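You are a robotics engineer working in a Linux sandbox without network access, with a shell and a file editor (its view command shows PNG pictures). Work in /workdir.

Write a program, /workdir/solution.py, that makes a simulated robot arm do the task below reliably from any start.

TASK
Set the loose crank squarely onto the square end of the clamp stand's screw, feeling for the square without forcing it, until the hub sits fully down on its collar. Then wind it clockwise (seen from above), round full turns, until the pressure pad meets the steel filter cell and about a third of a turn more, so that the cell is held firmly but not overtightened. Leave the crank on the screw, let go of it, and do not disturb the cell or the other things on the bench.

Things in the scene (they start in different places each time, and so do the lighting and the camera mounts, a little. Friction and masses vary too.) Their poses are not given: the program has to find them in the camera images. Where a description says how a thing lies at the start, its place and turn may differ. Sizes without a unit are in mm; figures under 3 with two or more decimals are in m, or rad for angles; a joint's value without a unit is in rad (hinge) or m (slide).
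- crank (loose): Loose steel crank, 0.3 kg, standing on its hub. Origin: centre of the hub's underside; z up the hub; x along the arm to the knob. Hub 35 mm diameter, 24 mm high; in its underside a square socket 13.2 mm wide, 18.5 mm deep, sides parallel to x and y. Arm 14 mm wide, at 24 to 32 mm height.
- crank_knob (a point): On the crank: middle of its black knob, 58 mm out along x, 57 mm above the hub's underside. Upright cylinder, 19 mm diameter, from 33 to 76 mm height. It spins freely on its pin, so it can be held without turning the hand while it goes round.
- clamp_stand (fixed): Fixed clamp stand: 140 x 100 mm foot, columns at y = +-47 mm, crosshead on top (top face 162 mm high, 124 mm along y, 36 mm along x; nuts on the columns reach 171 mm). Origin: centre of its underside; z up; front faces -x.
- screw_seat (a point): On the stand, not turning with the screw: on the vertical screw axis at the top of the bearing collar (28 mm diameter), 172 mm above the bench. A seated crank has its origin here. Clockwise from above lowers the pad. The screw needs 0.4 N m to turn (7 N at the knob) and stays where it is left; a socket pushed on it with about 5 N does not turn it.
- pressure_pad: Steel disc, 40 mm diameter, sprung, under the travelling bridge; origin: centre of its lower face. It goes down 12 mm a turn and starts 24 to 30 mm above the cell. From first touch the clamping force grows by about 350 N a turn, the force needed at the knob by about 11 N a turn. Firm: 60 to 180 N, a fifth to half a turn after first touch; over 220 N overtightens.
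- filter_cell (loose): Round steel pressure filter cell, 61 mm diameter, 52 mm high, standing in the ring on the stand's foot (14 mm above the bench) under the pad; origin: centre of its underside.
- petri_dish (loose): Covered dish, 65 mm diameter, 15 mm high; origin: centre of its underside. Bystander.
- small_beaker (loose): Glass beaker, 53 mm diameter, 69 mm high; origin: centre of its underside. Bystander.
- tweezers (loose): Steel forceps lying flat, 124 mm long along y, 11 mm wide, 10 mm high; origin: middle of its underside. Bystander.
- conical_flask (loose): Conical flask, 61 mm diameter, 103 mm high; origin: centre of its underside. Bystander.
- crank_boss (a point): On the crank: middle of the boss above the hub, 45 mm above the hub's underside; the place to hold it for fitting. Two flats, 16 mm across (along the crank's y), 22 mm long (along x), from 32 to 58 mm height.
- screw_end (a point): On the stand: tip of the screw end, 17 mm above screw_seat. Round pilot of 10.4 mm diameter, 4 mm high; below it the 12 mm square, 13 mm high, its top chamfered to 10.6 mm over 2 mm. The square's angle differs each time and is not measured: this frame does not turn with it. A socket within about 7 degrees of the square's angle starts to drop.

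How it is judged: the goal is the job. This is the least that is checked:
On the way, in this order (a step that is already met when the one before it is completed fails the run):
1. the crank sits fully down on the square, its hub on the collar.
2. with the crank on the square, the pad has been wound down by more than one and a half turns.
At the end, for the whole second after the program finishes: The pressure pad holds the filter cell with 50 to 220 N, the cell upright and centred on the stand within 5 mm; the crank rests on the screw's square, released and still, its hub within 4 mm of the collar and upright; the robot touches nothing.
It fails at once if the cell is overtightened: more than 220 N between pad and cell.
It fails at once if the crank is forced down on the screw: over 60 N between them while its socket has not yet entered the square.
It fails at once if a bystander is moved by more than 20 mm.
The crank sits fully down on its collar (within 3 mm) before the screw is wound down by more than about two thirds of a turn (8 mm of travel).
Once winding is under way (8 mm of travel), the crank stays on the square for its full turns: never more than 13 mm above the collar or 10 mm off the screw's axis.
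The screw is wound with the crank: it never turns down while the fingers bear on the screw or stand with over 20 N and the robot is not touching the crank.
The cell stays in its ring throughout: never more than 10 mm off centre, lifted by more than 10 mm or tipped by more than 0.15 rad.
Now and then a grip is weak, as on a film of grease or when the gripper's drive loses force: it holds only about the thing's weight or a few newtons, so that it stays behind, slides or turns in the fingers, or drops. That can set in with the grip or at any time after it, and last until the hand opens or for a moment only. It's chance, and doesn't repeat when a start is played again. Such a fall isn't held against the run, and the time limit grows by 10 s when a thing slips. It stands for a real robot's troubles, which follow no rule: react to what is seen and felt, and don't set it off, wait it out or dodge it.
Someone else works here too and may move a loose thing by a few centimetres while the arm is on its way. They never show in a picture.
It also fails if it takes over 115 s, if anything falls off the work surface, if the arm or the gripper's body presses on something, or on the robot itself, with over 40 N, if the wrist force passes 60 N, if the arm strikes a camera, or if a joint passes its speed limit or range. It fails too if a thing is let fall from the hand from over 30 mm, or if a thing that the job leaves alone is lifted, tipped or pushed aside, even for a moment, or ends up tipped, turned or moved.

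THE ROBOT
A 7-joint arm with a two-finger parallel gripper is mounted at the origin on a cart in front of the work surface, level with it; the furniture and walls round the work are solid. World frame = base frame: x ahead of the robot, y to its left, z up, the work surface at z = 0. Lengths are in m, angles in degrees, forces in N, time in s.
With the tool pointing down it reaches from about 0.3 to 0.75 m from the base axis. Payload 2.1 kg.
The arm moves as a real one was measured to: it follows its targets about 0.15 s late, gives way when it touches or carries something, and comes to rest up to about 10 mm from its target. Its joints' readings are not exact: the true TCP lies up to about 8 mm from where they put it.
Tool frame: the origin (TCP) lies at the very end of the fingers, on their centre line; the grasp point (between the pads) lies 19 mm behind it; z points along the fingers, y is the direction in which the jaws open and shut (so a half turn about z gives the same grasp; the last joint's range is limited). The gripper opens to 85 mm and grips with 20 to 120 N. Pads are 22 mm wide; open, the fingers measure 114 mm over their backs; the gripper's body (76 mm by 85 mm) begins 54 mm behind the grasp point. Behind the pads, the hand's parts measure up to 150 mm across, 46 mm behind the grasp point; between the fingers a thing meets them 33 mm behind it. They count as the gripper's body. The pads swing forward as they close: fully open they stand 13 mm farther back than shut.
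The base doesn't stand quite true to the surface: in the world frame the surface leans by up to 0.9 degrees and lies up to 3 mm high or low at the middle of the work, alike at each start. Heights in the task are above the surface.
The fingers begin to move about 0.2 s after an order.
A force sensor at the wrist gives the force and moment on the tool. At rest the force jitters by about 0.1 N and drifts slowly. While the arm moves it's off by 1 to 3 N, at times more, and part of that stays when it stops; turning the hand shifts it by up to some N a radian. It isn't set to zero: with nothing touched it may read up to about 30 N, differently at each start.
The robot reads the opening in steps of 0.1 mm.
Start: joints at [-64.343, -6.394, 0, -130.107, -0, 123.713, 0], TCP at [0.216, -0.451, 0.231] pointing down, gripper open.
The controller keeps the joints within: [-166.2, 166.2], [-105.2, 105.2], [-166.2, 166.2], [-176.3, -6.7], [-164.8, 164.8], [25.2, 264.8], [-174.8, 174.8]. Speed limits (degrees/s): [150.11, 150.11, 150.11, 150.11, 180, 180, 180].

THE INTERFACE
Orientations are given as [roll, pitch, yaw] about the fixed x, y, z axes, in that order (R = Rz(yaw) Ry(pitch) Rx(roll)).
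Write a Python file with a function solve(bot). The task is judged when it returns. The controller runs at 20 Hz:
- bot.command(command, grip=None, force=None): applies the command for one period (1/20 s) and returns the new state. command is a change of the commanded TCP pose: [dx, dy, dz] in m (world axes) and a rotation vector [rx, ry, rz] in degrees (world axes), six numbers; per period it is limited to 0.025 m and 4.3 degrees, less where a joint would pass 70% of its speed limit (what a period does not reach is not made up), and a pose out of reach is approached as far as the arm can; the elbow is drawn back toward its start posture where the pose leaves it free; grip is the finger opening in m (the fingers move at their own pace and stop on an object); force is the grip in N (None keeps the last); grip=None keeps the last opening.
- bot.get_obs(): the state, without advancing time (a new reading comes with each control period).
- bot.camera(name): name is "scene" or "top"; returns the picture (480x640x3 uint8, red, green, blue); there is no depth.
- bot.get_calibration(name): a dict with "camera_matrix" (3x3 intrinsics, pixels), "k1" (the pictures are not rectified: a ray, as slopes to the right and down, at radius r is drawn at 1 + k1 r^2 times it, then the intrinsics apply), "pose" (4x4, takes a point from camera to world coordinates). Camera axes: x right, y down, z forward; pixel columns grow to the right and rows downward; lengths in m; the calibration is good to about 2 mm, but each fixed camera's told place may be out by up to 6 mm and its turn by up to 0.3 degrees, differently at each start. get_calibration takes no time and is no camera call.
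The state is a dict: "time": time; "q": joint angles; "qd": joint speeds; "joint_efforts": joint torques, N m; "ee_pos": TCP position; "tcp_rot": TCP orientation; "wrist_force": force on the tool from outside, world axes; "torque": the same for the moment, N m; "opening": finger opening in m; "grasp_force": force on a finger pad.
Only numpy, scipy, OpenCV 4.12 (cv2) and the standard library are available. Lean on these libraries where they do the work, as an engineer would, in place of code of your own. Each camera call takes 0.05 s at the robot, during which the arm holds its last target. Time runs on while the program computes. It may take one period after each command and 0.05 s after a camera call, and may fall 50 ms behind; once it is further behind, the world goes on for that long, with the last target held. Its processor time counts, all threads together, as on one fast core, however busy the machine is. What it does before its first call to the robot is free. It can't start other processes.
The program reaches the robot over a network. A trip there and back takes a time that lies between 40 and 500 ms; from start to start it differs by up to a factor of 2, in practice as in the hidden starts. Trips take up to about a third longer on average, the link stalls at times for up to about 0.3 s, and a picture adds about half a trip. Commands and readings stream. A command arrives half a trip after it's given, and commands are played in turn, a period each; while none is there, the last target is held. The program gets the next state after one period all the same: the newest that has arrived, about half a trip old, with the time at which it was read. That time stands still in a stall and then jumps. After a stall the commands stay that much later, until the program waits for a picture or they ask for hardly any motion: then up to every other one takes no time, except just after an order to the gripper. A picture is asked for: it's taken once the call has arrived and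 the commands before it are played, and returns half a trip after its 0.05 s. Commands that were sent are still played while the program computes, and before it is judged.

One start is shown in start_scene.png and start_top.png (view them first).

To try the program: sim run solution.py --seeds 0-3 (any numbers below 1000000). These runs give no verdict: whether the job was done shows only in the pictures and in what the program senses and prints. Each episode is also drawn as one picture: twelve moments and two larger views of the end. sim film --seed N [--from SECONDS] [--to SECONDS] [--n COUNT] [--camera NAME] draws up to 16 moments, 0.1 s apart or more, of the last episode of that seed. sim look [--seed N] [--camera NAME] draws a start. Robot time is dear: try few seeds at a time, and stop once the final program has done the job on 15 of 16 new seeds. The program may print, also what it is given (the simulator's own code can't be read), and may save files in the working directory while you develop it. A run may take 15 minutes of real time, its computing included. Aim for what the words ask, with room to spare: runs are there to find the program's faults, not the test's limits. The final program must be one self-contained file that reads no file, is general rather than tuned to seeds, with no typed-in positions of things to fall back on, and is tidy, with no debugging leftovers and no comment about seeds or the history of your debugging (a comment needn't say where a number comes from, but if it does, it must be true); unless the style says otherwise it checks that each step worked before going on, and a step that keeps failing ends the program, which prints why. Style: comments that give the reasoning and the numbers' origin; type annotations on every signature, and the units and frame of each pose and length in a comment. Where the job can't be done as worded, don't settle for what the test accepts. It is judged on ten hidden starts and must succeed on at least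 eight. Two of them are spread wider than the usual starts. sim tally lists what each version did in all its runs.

View /workdir/start_scene.png

View /workdir/start_top.png

```bash
cd /workdir; ls -la; sim --help; sim run --help; sim look --help; sim film --help; nproc; python3 -V; python3 -c "import scipy,numpy,cv2;print(scipy.__version__,numpy.__version__,cv2.__version__)"; pip list 2>/dev/null
```

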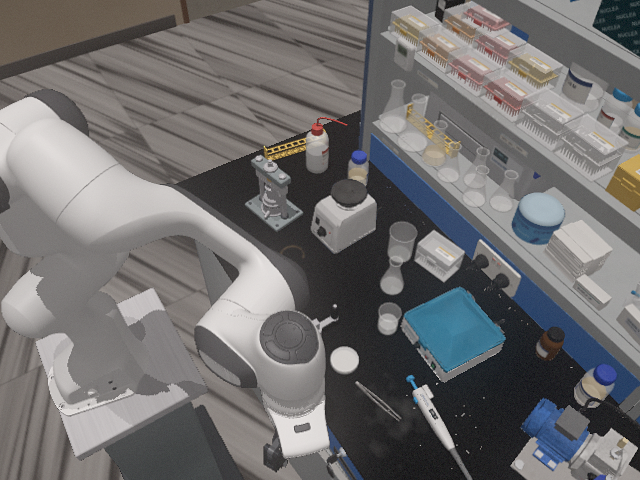

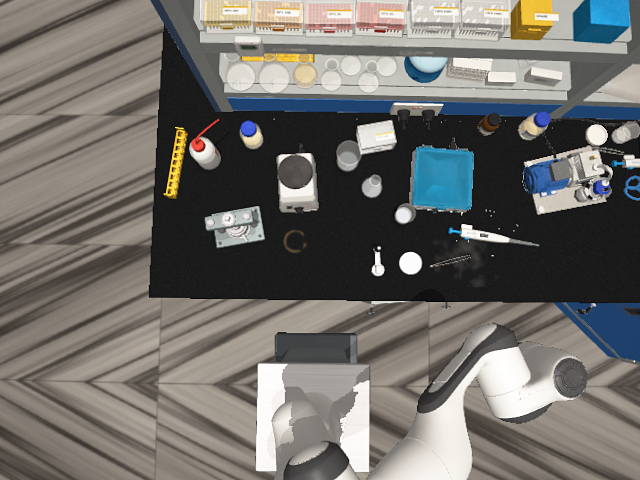

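```text
total 976
drwxr-xr-x  3 agent agent   4096 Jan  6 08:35 .
drwxr-xr-x 23 root  root    4096 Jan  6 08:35 ..
drwxr-xr-x  2 agent agent   4096 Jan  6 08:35 pics
-rw-r--r--  1 agent agent 537645 Jan  1  1970 start_scene.png
-rw-r--r--  1 agent agent 445228 Jan  1  1970 start_top.png
usage: sim [-h] {run,look,film,tally} ...

positional arguments:
  {run,look,film,tally}

options:
  -h, --help            show this help message and exit
usage: sim run [-h] [--seeds SEEDS] [--film] program

positional arguments:
  program

options:
  -h, --help     show this help message and exit
  --seeds SEEDS
  --film
usage: sim look [-h] [--seed SEED] [--camera CAMERA]

options:
  -h, --help       show this help message and exit
  --seed SEED
  --camera CAMERA
usage: sim film [-h] [--seed SEED] [--from START] [--to STOP] [--n N]
                [--camera CAMERA]

options:
  -h, --help       show this help message and exit
  --seed SEED
  --from START
  --to STOP
  --n N
  --camera CAMERA
4
Python 3.13.15
1.16.1 2.3.5 4.12.0
```

```bash
cd /workdir; ls pics; for s in 0 1; do sim look --seed $s --camera top; done; sim look --seed 0; ls pics; sim tally
mkdir -p dev data; cat > dev/grab.py <<'E'
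import numpy as np, cv2, pickle, time, os
def solve(bot):
    o=bot.get_obs(); print(o)
    d={'obs':o}
    for n in ('top','scene'):
        d[n]=bot.camera(n); d[n+'_cal']=bot.get_calibration(n); print(n,d[n+'_cal'], bot.get_obs()['time'])
    k=len([f for f in os.listdir('/workdir/data') if f.startswith('g')])
    pickle.dump(d,open('/workdir/data/g%d_%d.pkl'%(k,int(d['top'].sum())%10000),'wb'))
E
sim run dev/grab.py --seeds 0-1; ls data pics
```

```text
picture: /workdir/pics/look_1.png
picture: /workdir/pics/look_2.png
picture: /workdir/pics/look_3.png
look_1.png
look_2.png
look_3.png
no runs yet
seed 0: ran (2.15 s)
  peaks (forces smoothed over 0.04 s; joint_speed as a share of its limit): {'wrist_N': 0.04, 'joint_speed': 0.0}
  printed:
    {'time': 0.0, 'q': array([-6.43445672e+01, -6.43327361e+00,  2.69023226e-03, -1.30155184e+02,
           -6.55895734e-06,  1.23702990e+02,  2.64781918e-03]), 'qd': array([-0.09308363, -0.05420732, -0.08095215, -0.0277585 ,  0.04431994,
            0.12724662,  0.00216091]), 'joint_efforts': array([ 1.84137612e-01, -2.68991993e+01,  1.32379307e-01,  2.28552190e+01,
            6.59843719e-01,  2.40750277e+00, -1.28501371e-02]), 'ee_pos': array([ 0.21635716, -0.45040074,  0.2312612 ]), 'tcp_rot': array([ 1.79999692e+02,  1.89211491e-02, -6.43445382e+01]), 'wrist_force': array([  3.76388222,   7.31843508, -12.26375294]), 'torque': array([ 0.21874185, -0.01121788,  0.05840219]), 'grasp_force': 0.0, 'opening': 0.085386}
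    top {'camera_matrix': array([[501.60503579,   0.        , 329.01175892],
           [  0.        , 501.60503579, 236.75103043],
           [  0.        ,   0.        ,   1.        ]]), 'k1': -0.0463268710165914, 'pose': array([[ 0.00268708, -0.99482014,  0.10161534,  0.39308292],
           [-0.99993764, -0.0037745 , -0.01051052,  0.01268873],
           [ 0.01083963, -0.10158076, -0.99476824,  1.43683099],
           [ 0.        ,  0.        ,  0.        ,  1.        ]])} 0.2667
    scene {'camera_matrix': array([[560.78589944,   0.        , 320.29625499],
           [  0.        , 560.78589944, 237.25036481],
           [  0.        ,   0.        ,   1.        ]]), 'k1': -0.04998563034144194, 'pose': array([[ 0.85438859, -0.41088999,  0.31810305,  0.07753216],
           [-0.51920459, -0.6501308 ,  0.55475809, -0.76361913],
           [-0.02113595, -0.63913954, -0.76880031,  1.14675023],
           [ 0.        ,  0.        ,  0.        ,  1.        ]])} 0.7167
seed 1: ran (2.14 s)
  peaks (forces smoothed over 0.04 s; joint_speed as a share of its limit): {'wrist_N': 0.04, 'joint_speed': 0.0}
  printed:
    {'time': 0.0, 'q': array([-6.43428674e+01, -6.43171580e+00,  3.19673759e-04, -1.30156876e+02,
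            4.73621019e-04,  1.23707486e+02, -7.12011195e-04]), 'qd': array([-0.07918472, -0.01890906,  0.10038617,  0.05446679,  0.05625086,
            0.05510041,  0.02939141]), 'joint_efforts': array([ 1.86593392e-01, -2.68809260e+01,  1.41163964e-01,  2.28769714e+01,
            6.76121373e-01,  2.41452101e+00, -1.31362483e-02]), 'ee_pos': array([ 0.21635672, -0.45040838,  0.23124113]), 'tcp_rot': array([-1.79999642e+02,  1.76748200e-02, -6.43421005e+01]), 'wrist_force': array([ 1.11311328, -6.91680617, -3.16075375]), 'torque': array([ 0.0183561 , -0.00543718,  0.00090554]), 'grasp_force': 0.0, 'opening': 0.085386}
    top {'camera_matrix': array([[501.60503579,   0.        , 329.01175892],
           [  0.        , 501.60503579, 236.75103043],
           [  0.        ,   0.        ,   1.        ]]), 'k1': -0.0463268710165914, 'pose': array([[-0.01922235, -0.9968387 ,  0.0770916 ,  0.39284206],
           [-0.99971533,  0.01807319, -0.01557648,  0.00195803],
           [ 0.01413394, -0.07736907, -0.99690233,  1.43244498],
           [ 0.        ,  0.        ,  0.        ,  1.        ]])} 0.3083
    scene {'camera_matrix': array([[560.78589944,   0.        , 320.29625499],
           [  0.        , 560.78589944, 237.25036481],
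           [  0.        ,   0.        ,   1.        ]]), 'k1': -0.04998563034144194, 'pose': array([[ 8.57221324e-01, -3.94067572e-01,  3.31485070e-01,
             9.37131043e-02],
           [-5.14947735e-01, -6.55171193e-01,  5.52792491e-01,
            -7.45211189e-01],
           [-6.58125864e-04, -6.44562997e-01, -7.64550921e-01,
             1.14919069e+00],
           [ 0.00000000e+00,  0.00000000e+00,  0.00000000e+00,
             1.00000000e+00]])} 0.675
2 run
data:
g0_4837.pkl
g1_8233.pkl

pics:
look_1.png
look_2.png
look_3.png
```

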